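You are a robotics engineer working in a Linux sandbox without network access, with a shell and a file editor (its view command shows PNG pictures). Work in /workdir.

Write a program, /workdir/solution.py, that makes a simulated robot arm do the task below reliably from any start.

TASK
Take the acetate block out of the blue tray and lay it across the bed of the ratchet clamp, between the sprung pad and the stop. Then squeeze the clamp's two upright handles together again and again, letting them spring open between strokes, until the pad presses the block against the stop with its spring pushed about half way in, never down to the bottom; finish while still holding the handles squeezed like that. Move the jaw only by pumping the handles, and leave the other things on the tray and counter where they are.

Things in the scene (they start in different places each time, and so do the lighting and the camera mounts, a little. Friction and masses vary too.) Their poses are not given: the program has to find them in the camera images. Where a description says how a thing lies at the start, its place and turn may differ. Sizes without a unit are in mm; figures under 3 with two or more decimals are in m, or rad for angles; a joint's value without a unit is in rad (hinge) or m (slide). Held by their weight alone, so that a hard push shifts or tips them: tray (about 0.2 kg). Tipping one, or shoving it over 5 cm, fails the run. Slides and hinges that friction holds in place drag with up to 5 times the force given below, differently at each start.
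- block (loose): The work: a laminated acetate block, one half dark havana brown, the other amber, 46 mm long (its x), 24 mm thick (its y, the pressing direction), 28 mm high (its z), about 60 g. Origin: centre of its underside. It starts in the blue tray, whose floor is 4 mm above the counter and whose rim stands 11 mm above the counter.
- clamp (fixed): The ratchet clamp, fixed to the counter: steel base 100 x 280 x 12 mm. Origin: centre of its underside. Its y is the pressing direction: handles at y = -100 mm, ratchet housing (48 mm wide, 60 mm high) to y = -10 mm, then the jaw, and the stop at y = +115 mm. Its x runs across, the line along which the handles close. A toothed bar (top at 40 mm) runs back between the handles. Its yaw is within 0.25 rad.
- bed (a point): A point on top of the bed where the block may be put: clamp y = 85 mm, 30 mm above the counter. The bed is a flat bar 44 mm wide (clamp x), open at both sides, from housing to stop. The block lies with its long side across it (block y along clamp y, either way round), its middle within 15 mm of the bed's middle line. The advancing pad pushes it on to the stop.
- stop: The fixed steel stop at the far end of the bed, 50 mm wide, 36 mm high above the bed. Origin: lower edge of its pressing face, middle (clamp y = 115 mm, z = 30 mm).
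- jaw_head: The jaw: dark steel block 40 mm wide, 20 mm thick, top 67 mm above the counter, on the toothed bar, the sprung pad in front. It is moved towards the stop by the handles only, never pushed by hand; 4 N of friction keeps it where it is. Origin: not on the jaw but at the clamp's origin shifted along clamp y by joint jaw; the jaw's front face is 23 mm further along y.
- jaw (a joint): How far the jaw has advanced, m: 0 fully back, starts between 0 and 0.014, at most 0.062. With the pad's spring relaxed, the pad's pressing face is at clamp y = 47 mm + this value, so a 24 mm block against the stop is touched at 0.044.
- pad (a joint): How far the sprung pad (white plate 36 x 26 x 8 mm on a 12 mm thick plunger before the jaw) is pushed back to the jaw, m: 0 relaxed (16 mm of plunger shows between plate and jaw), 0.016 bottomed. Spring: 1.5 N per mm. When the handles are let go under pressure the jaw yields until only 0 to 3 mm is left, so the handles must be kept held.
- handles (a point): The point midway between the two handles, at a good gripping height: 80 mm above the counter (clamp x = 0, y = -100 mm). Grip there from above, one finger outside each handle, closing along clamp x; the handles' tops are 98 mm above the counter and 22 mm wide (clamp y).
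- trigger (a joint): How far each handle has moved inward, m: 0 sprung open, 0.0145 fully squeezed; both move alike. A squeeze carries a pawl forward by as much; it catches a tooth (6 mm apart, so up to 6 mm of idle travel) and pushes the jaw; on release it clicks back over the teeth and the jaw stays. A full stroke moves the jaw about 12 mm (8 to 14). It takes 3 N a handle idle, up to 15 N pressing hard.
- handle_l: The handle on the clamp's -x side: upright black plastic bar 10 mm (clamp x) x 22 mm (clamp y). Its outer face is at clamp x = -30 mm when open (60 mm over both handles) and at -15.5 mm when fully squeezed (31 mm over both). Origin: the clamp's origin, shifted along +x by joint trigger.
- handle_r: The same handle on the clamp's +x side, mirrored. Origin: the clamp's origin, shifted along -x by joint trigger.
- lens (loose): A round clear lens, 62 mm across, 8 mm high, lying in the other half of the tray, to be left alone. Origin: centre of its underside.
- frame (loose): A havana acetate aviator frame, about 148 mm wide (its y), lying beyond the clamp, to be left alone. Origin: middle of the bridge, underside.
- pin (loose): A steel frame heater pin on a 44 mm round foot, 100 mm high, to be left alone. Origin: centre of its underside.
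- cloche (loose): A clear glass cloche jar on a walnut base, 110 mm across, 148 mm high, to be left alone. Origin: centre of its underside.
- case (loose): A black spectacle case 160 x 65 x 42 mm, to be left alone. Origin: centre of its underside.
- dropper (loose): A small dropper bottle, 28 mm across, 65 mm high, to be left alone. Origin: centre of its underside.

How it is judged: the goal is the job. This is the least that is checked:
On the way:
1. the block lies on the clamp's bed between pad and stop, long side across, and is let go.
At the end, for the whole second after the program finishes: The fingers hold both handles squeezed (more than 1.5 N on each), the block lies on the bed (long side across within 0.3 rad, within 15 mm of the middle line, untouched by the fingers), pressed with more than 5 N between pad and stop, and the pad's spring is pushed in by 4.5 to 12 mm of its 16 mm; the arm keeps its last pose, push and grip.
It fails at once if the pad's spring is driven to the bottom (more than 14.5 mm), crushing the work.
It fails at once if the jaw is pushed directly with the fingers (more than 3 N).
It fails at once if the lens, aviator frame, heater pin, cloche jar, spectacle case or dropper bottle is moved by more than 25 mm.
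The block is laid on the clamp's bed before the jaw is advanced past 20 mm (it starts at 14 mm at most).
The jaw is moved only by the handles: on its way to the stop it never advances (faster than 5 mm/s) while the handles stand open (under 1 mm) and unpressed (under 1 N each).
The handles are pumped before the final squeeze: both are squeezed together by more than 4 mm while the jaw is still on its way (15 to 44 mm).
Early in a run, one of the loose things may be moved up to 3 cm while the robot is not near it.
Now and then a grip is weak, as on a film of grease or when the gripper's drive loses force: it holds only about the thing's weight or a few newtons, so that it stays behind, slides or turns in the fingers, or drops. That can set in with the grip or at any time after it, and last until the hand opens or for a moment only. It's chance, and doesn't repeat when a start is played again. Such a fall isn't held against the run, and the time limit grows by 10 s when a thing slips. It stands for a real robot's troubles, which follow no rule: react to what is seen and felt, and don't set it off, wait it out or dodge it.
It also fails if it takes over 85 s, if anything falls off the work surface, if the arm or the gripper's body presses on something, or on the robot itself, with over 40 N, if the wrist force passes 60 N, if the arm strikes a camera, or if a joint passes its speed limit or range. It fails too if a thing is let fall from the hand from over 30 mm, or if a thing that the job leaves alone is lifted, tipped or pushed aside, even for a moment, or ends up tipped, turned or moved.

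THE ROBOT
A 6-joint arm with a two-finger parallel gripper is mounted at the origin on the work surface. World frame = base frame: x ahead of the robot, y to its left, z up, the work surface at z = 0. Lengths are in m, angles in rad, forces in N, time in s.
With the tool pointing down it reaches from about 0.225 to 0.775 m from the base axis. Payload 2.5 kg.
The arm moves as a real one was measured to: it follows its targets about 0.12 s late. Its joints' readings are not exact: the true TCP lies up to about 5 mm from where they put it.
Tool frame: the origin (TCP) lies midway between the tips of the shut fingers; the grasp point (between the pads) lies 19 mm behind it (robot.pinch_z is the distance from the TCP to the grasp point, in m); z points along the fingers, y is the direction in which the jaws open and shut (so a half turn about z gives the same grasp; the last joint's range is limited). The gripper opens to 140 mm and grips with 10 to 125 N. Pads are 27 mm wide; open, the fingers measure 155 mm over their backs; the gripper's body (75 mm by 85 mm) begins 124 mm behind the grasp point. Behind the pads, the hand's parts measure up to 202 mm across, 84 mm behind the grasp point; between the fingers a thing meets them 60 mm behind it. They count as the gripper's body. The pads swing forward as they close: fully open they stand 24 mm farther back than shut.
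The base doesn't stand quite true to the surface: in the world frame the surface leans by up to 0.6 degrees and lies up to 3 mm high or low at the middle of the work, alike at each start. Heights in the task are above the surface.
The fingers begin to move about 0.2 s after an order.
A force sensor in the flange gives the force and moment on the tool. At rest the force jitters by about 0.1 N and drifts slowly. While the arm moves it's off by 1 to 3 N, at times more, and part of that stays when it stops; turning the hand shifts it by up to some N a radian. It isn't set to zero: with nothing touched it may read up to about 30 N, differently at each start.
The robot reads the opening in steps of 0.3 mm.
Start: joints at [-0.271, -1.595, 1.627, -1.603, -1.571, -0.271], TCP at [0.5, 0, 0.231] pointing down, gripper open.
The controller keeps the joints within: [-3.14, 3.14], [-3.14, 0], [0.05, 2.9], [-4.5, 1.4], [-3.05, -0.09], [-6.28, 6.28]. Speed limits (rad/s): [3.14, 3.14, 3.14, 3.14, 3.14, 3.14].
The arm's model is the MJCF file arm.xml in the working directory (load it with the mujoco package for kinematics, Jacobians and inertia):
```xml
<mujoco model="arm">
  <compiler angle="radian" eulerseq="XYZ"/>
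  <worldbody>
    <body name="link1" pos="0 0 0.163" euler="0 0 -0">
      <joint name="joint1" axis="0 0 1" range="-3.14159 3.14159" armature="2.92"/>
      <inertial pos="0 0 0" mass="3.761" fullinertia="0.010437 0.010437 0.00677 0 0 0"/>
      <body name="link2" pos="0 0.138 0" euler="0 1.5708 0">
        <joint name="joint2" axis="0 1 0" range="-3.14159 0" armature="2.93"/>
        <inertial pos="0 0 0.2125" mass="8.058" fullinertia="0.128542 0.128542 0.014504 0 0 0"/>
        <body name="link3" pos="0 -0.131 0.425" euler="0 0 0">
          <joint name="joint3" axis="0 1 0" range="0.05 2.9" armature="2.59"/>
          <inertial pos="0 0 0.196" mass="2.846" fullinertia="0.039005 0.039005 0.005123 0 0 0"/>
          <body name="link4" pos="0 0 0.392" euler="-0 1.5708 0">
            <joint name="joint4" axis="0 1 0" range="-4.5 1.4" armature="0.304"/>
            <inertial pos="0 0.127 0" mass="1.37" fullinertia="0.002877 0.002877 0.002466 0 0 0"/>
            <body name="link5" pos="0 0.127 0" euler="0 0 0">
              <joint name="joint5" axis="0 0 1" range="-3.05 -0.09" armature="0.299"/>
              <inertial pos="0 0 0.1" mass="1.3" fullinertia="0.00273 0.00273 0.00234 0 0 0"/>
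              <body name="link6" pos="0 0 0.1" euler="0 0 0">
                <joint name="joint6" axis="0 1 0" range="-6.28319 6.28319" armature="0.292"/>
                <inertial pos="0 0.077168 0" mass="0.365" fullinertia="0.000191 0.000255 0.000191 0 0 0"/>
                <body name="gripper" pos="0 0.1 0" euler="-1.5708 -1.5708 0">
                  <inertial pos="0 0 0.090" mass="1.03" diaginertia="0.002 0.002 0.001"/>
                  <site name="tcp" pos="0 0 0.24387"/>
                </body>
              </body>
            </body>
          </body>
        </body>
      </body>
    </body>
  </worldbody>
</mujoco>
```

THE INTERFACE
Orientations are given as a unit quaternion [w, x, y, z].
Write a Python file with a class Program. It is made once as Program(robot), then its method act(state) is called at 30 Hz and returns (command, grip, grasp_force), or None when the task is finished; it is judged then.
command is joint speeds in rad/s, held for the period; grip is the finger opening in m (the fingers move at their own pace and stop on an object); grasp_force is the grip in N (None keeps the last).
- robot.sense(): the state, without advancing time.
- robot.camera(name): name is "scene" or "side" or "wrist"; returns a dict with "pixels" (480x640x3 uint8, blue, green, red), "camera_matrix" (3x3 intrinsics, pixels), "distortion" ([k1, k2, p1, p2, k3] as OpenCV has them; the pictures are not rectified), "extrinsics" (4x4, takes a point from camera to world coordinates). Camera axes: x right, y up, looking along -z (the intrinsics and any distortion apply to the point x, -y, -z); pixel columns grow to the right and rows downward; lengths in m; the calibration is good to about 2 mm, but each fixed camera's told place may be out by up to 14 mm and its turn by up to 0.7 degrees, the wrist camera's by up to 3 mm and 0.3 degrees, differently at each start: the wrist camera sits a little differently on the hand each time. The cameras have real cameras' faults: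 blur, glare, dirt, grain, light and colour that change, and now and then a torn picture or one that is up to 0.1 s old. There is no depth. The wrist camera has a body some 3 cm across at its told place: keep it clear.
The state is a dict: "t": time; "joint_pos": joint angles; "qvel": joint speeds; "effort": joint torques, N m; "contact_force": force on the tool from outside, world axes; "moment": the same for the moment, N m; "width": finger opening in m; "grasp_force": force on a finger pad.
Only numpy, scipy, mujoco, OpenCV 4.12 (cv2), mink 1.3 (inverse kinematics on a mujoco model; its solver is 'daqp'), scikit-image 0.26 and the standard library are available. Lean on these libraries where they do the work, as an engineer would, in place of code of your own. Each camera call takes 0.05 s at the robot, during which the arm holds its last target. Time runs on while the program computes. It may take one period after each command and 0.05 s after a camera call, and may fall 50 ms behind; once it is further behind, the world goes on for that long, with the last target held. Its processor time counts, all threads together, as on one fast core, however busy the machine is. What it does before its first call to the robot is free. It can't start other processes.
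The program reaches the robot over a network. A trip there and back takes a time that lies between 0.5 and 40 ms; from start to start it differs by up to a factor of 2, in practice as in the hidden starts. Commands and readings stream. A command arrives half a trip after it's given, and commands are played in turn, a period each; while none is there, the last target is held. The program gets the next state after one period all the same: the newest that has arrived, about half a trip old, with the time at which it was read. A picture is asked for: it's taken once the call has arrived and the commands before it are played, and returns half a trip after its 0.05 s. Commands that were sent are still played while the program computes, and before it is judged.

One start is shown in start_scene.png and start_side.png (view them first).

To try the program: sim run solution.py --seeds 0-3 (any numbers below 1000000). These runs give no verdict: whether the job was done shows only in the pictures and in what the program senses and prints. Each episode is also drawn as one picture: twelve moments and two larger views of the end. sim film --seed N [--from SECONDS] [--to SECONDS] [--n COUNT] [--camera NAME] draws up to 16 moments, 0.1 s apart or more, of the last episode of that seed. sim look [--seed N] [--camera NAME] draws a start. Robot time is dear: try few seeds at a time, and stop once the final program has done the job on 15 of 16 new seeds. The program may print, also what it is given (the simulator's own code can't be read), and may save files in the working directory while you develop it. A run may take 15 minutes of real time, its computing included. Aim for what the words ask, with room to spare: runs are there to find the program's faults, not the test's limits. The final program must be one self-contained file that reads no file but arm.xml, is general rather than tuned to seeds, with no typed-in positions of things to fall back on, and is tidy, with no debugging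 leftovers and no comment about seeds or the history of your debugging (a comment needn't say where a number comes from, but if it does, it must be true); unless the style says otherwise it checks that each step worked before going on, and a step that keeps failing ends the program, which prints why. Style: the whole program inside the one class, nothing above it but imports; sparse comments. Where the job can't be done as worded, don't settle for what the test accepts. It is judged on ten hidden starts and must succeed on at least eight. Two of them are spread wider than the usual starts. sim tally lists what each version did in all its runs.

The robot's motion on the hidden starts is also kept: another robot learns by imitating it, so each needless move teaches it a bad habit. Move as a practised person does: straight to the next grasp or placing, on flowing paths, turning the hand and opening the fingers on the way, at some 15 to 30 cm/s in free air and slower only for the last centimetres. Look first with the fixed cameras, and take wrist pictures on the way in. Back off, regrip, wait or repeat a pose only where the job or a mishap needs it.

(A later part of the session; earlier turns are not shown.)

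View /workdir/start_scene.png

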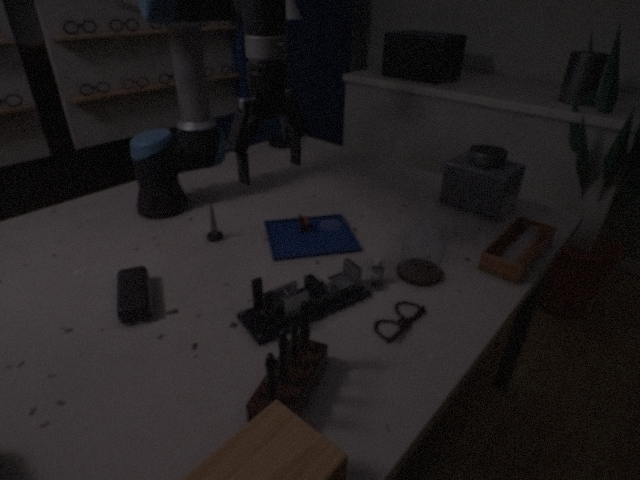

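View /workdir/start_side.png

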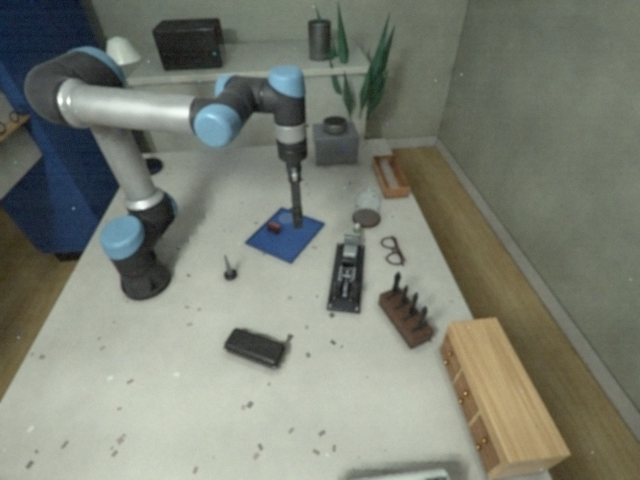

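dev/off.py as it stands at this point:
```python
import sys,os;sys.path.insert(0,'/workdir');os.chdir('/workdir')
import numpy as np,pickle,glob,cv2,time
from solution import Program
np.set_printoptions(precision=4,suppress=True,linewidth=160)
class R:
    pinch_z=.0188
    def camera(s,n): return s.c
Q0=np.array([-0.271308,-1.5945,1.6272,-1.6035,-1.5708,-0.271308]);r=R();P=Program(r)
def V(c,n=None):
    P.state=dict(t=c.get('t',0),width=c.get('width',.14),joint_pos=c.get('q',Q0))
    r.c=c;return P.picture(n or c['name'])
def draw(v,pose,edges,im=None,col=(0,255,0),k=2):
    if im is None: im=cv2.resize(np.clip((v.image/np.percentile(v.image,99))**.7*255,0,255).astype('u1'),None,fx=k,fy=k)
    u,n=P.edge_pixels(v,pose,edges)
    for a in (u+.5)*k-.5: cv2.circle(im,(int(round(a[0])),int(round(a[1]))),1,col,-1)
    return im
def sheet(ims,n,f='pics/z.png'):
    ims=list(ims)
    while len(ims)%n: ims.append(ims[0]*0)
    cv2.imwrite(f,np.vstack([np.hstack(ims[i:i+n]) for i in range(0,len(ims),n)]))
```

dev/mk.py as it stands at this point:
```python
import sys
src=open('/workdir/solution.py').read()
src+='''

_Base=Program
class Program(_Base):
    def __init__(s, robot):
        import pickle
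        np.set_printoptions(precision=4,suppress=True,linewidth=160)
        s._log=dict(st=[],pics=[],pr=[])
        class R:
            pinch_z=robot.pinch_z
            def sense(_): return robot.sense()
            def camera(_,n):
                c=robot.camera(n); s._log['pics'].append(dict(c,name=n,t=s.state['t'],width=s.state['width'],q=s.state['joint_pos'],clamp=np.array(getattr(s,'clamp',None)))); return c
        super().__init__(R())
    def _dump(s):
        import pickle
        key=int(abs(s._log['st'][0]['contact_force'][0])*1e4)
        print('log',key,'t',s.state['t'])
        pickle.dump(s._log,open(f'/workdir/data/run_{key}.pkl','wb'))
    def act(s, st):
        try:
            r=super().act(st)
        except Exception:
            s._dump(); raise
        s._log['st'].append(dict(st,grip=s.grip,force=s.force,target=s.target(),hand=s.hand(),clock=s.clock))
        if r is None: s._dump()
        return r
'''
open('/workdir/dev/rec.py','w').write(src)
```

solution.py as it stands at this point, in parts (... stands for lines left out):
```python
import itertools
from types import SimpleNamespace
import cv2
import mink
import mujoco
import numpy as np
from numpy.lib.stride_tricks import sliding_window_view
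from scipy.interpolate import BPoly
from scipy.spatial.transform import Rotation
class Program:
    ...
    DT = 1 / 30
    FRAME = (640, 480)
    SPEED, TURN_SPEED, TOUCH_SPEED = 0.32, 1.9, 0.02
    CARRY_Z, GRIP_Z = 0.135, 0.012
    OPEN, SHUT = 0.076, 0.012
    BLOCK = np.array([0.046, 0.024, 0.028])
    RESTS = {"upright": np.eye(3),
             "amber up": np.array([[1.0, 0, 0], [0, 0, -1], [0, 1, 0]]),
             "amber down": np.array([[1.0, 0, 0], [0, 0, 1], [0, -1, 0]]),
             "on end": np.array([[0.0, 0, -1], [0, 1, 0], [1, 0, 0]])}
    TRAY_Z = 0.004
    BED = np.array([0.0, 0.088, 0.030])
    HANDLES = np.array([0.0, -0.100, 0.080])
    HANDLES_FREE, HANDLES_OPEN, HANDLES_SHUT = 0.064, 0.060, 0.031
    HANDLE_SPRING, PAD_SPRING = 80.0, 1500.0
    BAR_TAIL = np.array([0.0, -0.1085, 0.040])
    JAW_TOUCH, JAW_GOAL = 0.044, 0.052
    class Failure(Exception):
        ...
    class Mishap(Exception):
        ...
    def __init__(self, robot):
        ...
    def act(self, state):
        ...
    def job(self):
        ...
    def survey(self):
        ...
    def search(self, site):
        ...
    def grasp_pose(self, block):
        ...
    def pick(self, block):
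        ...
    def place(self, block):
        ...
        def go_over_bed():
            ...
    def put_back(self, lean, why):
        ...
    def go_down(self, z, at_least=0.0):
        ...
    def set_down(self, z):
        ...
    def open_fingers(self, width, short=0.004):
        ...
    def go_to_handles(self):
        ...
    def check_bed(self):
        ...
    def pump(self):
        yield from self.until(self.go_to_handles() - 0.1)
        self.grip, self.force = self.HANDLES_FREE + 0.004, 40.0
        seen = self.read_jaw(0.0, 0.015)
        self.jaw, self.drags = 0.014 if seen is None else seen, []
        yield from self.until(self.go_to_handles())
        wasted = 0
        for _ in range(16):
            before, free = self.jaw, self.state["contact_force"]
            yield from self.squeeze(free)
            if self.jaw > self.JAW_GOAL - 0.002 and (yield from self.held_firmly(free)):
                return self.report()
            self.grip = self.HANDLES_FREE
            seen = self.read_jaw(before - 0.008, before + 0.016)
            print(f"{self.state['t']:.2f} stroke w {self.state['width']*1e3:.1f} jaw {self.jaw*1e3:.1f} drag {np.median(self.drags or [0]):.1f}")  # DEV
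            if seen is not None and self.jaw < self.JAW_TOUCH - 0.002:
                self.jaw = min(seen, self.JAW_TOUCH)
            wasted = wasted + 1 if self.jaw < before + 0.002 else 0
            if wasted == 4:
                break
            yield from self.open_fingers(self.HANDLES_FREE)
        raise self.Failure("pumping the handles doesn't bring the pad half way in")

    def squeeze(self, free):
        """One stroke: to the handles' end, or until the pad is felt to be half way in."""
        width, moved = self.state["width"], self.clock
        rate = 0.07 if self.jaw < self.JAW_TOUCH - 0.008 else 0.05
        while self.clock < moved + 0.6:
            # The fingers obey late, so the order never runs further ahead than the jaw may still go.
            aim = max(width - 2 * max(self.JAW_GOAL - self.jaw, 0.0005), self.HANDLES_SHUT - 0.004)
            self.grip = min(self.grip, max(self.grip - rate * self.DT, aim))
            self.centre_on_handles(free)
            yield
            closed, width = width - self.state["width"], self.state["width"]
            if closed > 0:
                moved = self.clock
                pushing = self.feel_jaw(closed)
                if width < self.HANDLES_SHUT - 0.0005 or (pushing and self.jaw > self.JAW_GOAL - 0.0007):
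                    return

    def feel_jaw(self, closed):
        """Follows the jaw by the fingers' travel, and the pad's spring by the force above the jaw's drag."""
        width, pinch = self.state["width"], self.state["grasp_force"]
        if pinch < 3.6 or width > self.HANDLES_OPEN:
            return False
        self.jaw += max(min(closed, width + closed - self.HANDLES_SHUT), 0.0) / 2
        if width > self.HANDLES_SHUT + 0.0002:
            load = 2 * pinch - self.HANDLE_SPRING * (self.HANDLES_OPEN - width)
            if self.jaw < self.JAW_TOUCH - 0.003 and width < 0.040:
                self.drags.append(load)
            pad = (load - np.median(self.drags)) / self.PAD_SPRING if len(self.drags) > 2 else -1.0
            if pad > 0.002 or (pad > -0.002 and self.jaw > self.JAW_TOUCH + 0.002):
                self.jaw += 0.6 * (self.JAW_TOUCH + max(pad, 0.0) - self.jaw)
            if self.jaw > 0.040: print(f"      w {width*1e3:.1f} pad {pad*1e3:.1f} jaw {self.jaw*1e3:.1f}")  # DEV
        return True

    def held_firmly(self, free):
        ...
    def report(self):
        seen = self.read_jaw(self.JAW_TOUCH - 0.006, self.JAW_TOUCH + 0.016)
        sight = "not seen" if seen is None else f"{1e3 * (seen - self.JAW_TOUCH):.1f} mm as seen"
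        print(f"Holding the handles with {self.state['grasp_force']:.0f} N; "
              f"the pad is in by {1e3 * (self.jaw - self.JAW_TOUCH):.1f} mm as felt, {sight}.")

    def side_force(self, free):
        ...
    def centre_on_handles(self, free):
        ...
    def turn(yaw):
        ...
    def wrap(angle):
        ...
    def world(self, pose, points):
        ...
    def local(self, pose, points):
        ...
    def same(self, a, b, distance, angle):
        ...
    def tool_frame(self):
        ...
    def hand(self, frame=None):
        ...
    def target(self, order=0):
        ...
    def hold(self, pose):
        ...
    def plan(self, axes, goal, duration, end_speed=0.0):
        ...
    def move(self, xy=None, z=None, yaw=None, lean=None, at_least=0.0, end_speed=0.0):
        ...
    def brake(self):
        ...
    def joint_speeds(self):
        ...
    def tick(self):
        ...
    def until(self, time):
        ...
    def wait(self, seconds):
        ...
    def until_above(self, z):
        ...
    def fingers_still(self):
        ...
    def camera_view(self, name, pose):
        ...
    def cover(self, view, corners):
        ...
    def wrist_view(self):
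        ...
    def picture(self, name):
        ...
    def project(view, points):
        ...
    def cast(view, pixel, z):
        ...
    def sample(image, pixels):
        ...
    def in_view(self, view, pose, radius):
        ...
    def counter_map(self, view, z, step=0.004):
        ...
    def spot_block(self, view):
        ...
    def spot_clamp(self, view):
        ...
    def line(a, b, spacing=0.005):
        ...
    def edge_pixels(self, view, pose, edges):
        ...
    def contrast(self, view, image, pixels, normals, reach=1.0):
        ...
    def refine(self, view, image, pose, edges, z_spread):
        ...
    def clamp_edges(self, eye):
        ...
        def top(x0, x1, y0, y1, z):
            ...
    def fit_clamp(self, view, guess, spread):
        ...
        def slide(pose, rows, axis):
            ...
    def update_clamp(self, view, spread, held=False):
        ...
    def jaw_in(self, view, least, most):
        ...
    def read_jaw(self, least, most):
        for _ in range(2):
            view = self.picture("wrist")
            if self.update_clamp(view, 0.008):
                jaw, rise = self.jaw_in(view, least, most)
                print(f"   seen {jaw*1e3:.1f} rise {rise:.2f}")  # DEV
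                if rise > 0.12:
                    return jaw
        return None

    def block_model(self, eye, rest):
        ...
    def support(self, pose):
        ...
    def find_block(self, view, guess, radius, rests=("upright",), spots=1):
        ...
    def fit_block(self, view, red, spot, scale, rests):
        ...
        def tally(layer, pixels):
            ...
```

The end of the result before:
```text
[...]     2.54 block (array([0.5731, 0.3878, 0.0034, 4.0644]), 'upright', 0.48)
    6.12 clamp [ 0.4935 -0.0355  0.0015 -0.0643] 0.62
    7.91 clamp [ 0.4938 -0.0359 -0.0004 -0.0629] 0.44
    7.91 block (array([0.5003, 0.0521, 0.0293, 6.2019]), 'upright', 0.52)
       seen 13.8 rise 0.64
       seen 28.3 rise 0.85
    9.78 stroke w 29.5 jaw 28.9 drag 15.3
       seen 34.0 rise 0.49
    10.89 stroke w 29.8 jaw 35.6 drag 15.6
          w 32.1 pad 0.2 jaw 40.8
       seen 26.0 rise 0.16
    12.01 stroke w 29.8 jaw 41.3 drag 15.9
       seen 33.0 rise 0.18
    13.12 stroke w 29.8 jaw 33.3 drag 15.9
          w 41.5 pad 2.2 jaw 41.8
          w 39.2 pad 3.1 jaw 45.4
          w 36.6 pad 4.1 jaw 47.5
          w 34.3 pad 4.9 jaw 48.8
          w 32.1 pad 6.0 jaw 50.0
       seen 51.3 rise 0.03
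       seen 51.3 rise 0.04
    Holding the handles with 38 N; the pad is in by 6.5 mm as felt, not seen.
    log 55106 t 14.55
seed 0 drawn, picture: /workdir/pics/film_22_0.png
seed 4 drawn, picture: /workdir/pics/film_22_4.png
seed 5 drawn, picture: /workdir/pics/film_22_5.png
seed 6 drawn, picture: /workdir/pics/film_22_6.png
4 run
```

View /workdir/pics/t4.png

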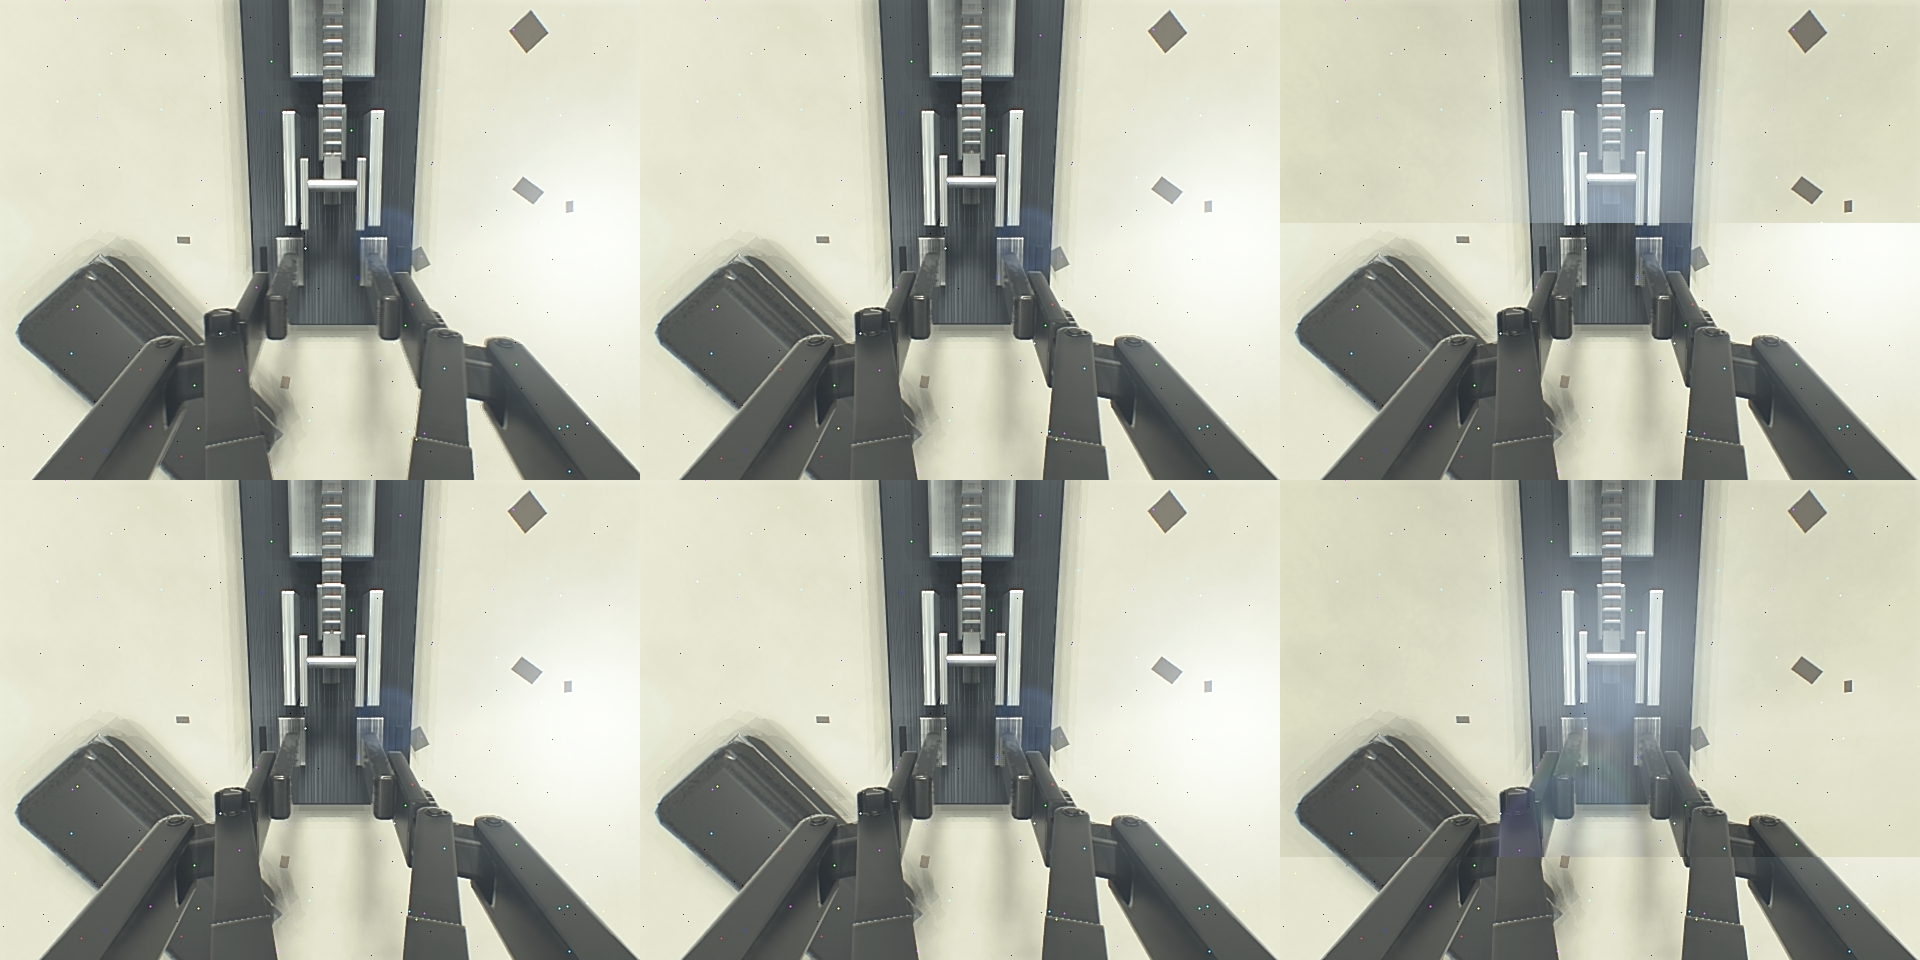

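```bash
cd /workdir; python - <<'E'
s=open('solution.py').read()
a=s.index('        wasted = 0\n');b=s.index('    def feel_jaw')
s=s[:a]+'''        wasted = 0
        for _ in range(16):
            free = self.state["contact_force"]
            pushed = yield from self.squeeze(free)
            if self.jaw > self.JAW_GOAL - 0.002 and (yield from self.held_firmly(free)):
                return self.report()
            self.grip = self.HANDLES_FREE
            print(f"{self.state['t']:.2f} stroke w {self.state['width']*1e3:.1f} jaw {self.jaw*1e3:.1f} drag {np.median(self.drags or [0]):.1f}")  # DEV
            if self.jaw < self.JAW_TOUCH:
                self.jaw = self.read_jaw(self.jaw - 0.003, self.jaw + 0.001) or self.jaw
            wasted = 0 if pushed else wasted + 1
            if wasted == 4:
                break
            yield from self.open_fingers(self.HANDLES_FREE)
        raise self.Failure("pumping the handles doesn't bring the pad half way in")

    def squeeze(self, free):
        """One stroke, to the handles' end or until the pad is half way in; true if it pushed the jaw."""
        width, moved, pushed = self.state["width"], self.clock, False
        rate = 0.07 if self.jaw < self.JAW_TOUCH - 0.002 else 0.05
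        while self.clock < moved + 0.6 and width > self.HANDLES_SHUT - 0.0005:
            # The fingers obey late, so the order never runs further ahead than the jaw may still go.
            aim = max(width - 2 * max(self.JAW_GOAL - self.jaw, 0.001), self.HANDLES_SHUT - 0.002)
            self.grip = min(self.grip, max(self.grip - rate * self.DT, aim))
            self.centre_on_handles(free)
            yield
            closed, width = width - self.state["width"], self.state["width"]
            if closed > 0:
                moved = self.clock
                if width < self.HANDLES_OPEN and self.state["grasp_force"] > 3.6:
                    pushed = True
                    self.feel_jaw(closed)
                    if self.jaw > self.JAW_GOAL - 0.0007:
                        break
        return pushed

'''+s[b:]
s=s.replace('''        if pinch < 3.6 or width > self.HANDLES_OPEN:
            return False
''','').replace('''jaw {self.jaw*1e3:.1f}")  # DEV
        return True
''','''jaw {self.jaw*1e3:.1f}")  # DEV
''')
s=s.replace('''            if self.jaw > 0.040: print(f"      w {width*1e3:.1f} pad {pad*1e3:.1f} jaw {self.jaw*1e3:.1f}")  # DEV\n''','')
s=s.replace('''                print(f"   seen {jaw*1e3:.1f} rise {rise:.2f}")  # DEV\n''','')
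s=s.replace('0.004, 40.0','0.004, 28.0').replace('self.read_jaw(self.JAW_TOUCH - 0.006, self.JAW_TOUCH + 0.016)','self.read_jaw(self.JAW_TOUCH + 0.002, self.JAW_TOUCH + 0.016)').replace('rise > 0.12','rise > 0.08')
open('solution.py','w').write(s)
s=open('dev/mk.py').read()
s=s.replace("""        if r is None: s._dump()
""","""        if r is None: s._dump()
        elif INJECT:
            if s.holding and not hasattr(s,'_t0'):
                s._t0=s.clock+0.3+1.9*((abs(s._log['st'][0]['contact_force'][1])*100)%1); print('inject at',s._t0)
            if hasattr(s,'_t0') and s._t0<s.clock<s._t0+0.2: r=(r[0],0.052,r[2])
""").replace("open('/workdir/dev/rec.py','w').write(src)","open('/workdir/dev/rec.py','w').write(src+'\\nINJECT=False\\n');open('/workdir/dev/inj.py','w').write(src+'\\nINJECT=True\\n')")
open('dev/mk.py','w').write(s)
E
cat > dev/plot.py <<'E'
from off import *
o=[]
for key in sys.argv[1:]:
    d=pickle.load(open(f'data/run_{key}.pkl','rb'));S=d['st'];t=np.array([s['t'] for s in S]);H=np.array([s['hand'] for s in S]);H[:,3]=np.unwrap(H[:,3])
    k=np.r_[True,np.diff(t)>1e-4];t=t[k];H=H[k];S=[s for s,a in zip(S,k) if a];Vv=np.gradient(H,t,axis=0)
    im=np.full((330,1800,3),255,'u1');sx=1800/max(16,t[-1])
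    def pl(y,c): cv2.polylines(im,[np.c_[t*sx,300-y].astype('i4')],False,c,1,cv2.LINE_AA)
    for v in (0,.1,.2,.3): cv2.line(im,(0,int(300-v*700)),(1800,int(300-v*700)),(220,220,220))
    for c in d['pics']: cv2.line(im,(int(c['t']*sx),305),(int(c['t']*sx),320),(0,0,0))
    for x in range(int(t[-1])+1): cv2.putText(im,str(x),(int(x*sx),328),0,.4,(0,0,0))
    pl(np.linalg.norm(Vv[:,:3],axis=1)*700,(0,0,255));pl(H[:,2]*1000,(255,0,0));pl(abs(Vv[:,3])*70,(0,160,0));pl(np.array([s['width'] for s in S])*1000,(0,0,0))
    F=np.array([s['contact_force'] for s in S]);pl(np.linalg.norm(F-F[0],axis=1)*4,(200,0,200));cv2.putText(im,key+' red speed, blue z, green turn rate, black width, magenta force',(900,15),0,.5,(0,0,0));o.append(im)
    print(key,'max qvel',abs(np.array([s['qvel'] for s in S])).max(0))
sheet(o,1,'pics/plot.png')
E
python dev/plot.py 59708 134411 22951 55106; python dev/mk.py; sim run dev/inj.py --seeds 7-10
```

View /workdir/pics/plot.png

```text
59708 max qvel [0.5409 0.4672 0.4699 0.5496 0.0763 1.5882]
134411 max qvel [0.4707 0.3278 0.4278 0.6481 0.0084 1.4481]
22951 max qvel [0.6904 0.2989 0.4521 0.6999 0.0331 1.8265]
55106 max qvel [0.6242 0.4222 0.5492 0.5566 0.0219 2.3672]
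seed 7: ran (22.29 s, 0.28 s of it while the program computed)
  peaks (forces smoothed over 0.04 s; joint_speed as a share of its limit): {'wrist_N': 22.48, 'joint_speed': 0.71}
  printed:
    0.00 clamp [ 0.5769 -0.0272 -0.0002 -0.2334] 0.54
    1.32 block (array([0.514 , 0.3526, 0.0038, 1.2661]), 'upright', 0.55)
    2.41 block (array([0.5148, 0.354 , 0.0036, 1.2528]), 'upright', 0.49)
    inject at 5.371498991825075
    5.66 clamp [ 0.5764 -0.0275  0.0003 -0.2367] 0.7
    Trying again: the block slipped from the fingers.
    6.94 block (array([0.5069, 0.095 , 0.001 , 2.9193]), 'upright', 0.56)
    8.21 block (array([0.5061, 0.0949, 0.0011, 2.911 ]), 'upright', 0.6)
    10.46 clamp [ 0.5764 -0.0276  0.0003 -0.238 ] 0.7
    12.08 clamp [ 0.5767 -0.0278 -0.0015 -0.2351] 0.54
    12.08 block (array([0.5971, 0.0575, 0.0286, 2.9029]), 'upright', 0.55)
    13.98 stroke w 29.8 jaw 17.1 drag 15.6
    15.07 stroke w 29.8 jaw 22.5 drag 15.5
    16.15 stroke w 29.8 jaw 29.1 drag 15.4
    17.23 stroke w 29.8 jaw 35.1 drag 15.5
    18.32 stroke w 29.8 jaw 41.0 drag 15.6
    19.41 stroke w 29.8 jaw 46.1 drag 15.6
    Holding the handles with 21 N; the pad is in by 6.9 mm as felt, 6.8 mm as seen.
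    log 31323 t 20.9417
seed 8: ran (20.37 s, 0.33 s of it while the program computed)
  peaks (forces smoothed over 0.04 s; joint_speed as a share of its limit): {'wrist_N': 22.4, 'joint_speed': 0.62}
  printed:
    0.00 clamp [ 0.4379 -0.1666 -0.0006  0.1511] 0.5
    0.00 block (array([0.5083, 0.2679, 0.0033, 1.8616]), 'upright', 0.59)
    1.76 block (array([0.5054, 0.2692, 0.0032, 1.8565]), 'upright', 0.56)
    inject at 4.620927203758751
    5.31 clamp [ 0.4396 -0.1692  0.0003  0.1518] 0.62
    Trying again: the block slipped from the fingers.
    5.92 block (array([ 0.3236, -0.1026,  0.0011,  3.2037]), 'upright', 0.36)
    7.27 block (array([ 0.3244, -0.1035,  0.0011,  3.2442]), 'upright', 0.46)
    9.55 clamp [ 0.4395 -0.1692  0.0006  0.1498] 0.62
    11.21 clamp [ 0.4398 -0.1695 -0.0011  0.1538] 0.47
    11.21 block (array([ 0.4262, -0.0831,  0.0288,  3.2639]), 'upright', 0.61)
    13.11 stroke w 29.8 jaw 23.1 drag 15.3
    14.19 stroke w 29.8 jaw 29.2 drag 15.2
    15.28 stroke w 29.8 jaw 34.8 drag 15.3
    16.37 stroke w 29.8 jaw 40.6 drag 15.4
    17.45 stroke w 29.8 jaw 46.0 drag 15.4
    Holding the handles with 22 N; the pad is in by 6.8 mm as felt, 6.5 mm as seen.
    log 3484 t 19.0167
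seed 9: ran (20.56 s, 0.29 s of it while the program computed)
  peaks (forces smoothed over 0.04 s; joint_speed as a share of its limit): {'wrist_N': 19.6, 'joint_speed': 0.71}
  printed:
    0.00 clamp [ 0.5273 -0.1887 -0.0003  0.1334] 0.64
    1.15 block (array([0.5175, 0.3268, 0.0037, 1.458 ]), 'upright', 0.36)
    2.17 block (array([0.515 , 0.3269, 0.0035, 1.4269]), 'upright', 0.5)
    inject at 4.40860068210743
    Trying again: the block slipped from the fingers.
    5.76 block (array([0.4994, 0.1042, 0.0007, 2.2003]), 'upright', 0.45)
    7.07 block (array([0.4988, 0.103 , 0.0005, 2.1984]), 'upright', 0.59)
    9.75 clamp [ 0.5281 -0.186   0.0003  0.1356] 0.65
    11.37 clamp [ 0.528  -0.1864 -0.0007  0.1348] 0.48
    11.37 block (array([ 0.5181, -0.1003,  0.029 ,  3.2673]), 'upright', 0.49)
    12.25 clamp [ 0.5293 -0.1898 -0.0002  0.135 ] 0.29
    13.27 stroke w 29.8 jaw 23.1 drag 15.2
    14.35 stroke w 29.8 jaw 29.4 drag 15.2
    15.43 stroke w 29.8 jaw 35.3 drag 15.2
    16.52 stroke w 29.8 jaw 40.9 drag 15.2
    17.61 stroke w 29.8 jaw 46.0 drag 15.2
    Holding the handles with 21 N; the pad is in by 7.2 mm as felt, 7.0 mm as seen.
    log 56701 t 19.2083
seed 10: ran (19.33 s, 0.29 s of it while the program computed)
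  peaks (forces smoothed over 0.04 s; joint_speed as a share of its limit): {'wrist_N': 21.61, 'joint_speed': 0.76}
  printed:
    0.00 clamp [ 0.5575 -0.0812 -0.0019 -0.1775] 0.63
    0.99 block (array([0.5375, 0.2822, 0.0019, 4.4722]), 'upright', 0.54)
    1.98 block (array([0.5367, 0.2826, 0.0018, 4.4603]), 'upright', 0.53)
    inject at 3.6909491321513768
    Trying again: the block slipped from the fingers.
    5.03 block (array([ 0.553 ,  0.1286, -0.0011,  5.6734]), 'upright', 0.58)
    6.20 block (array([ 0.5529,  0.1298, -0.0012,  5.671 ]), 'upright', 0.56)
    8.55 clamp [ 0.556  -0.0848 -0.0027 -0.1778] 0.65
    10.13 clamp [ 0.5564 -0.0851 -0.0037 -0.1769] 0.5
    10.13 block (array([0.5697, 0.001 , 0.0261, 6.1118]), 'upright', 0.55)
    12.04 stroke w 29.8 jaw 22.6 drag 15.5
    13.12 stroke w 29.8 jaw 29.2 drag 15.4
    14.21 stroke w 29.8 jaw 35.1 drag 15.4
    15.29 stroke w 29.8 jaw 39.9 drag 15.5
    16.38 stroke w 29.8 jaw 46.5 drag 15.5
    Holding the handles with 22 N; the pad is in by 7.0 mm as felt, 6.8 mm as seen.
    log 39333 t 17.975
seed 7 drawn, picture: /workdir/pics/film_26_7.png
seed 8 drawn, picture: /workdir/pics/film_26_8.png
seed 9 drawn, picture: /workdir/pics/film_26_9.png
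seed 10 drawn, picture: /workdir/pics/film_26_10.png
4 run
```

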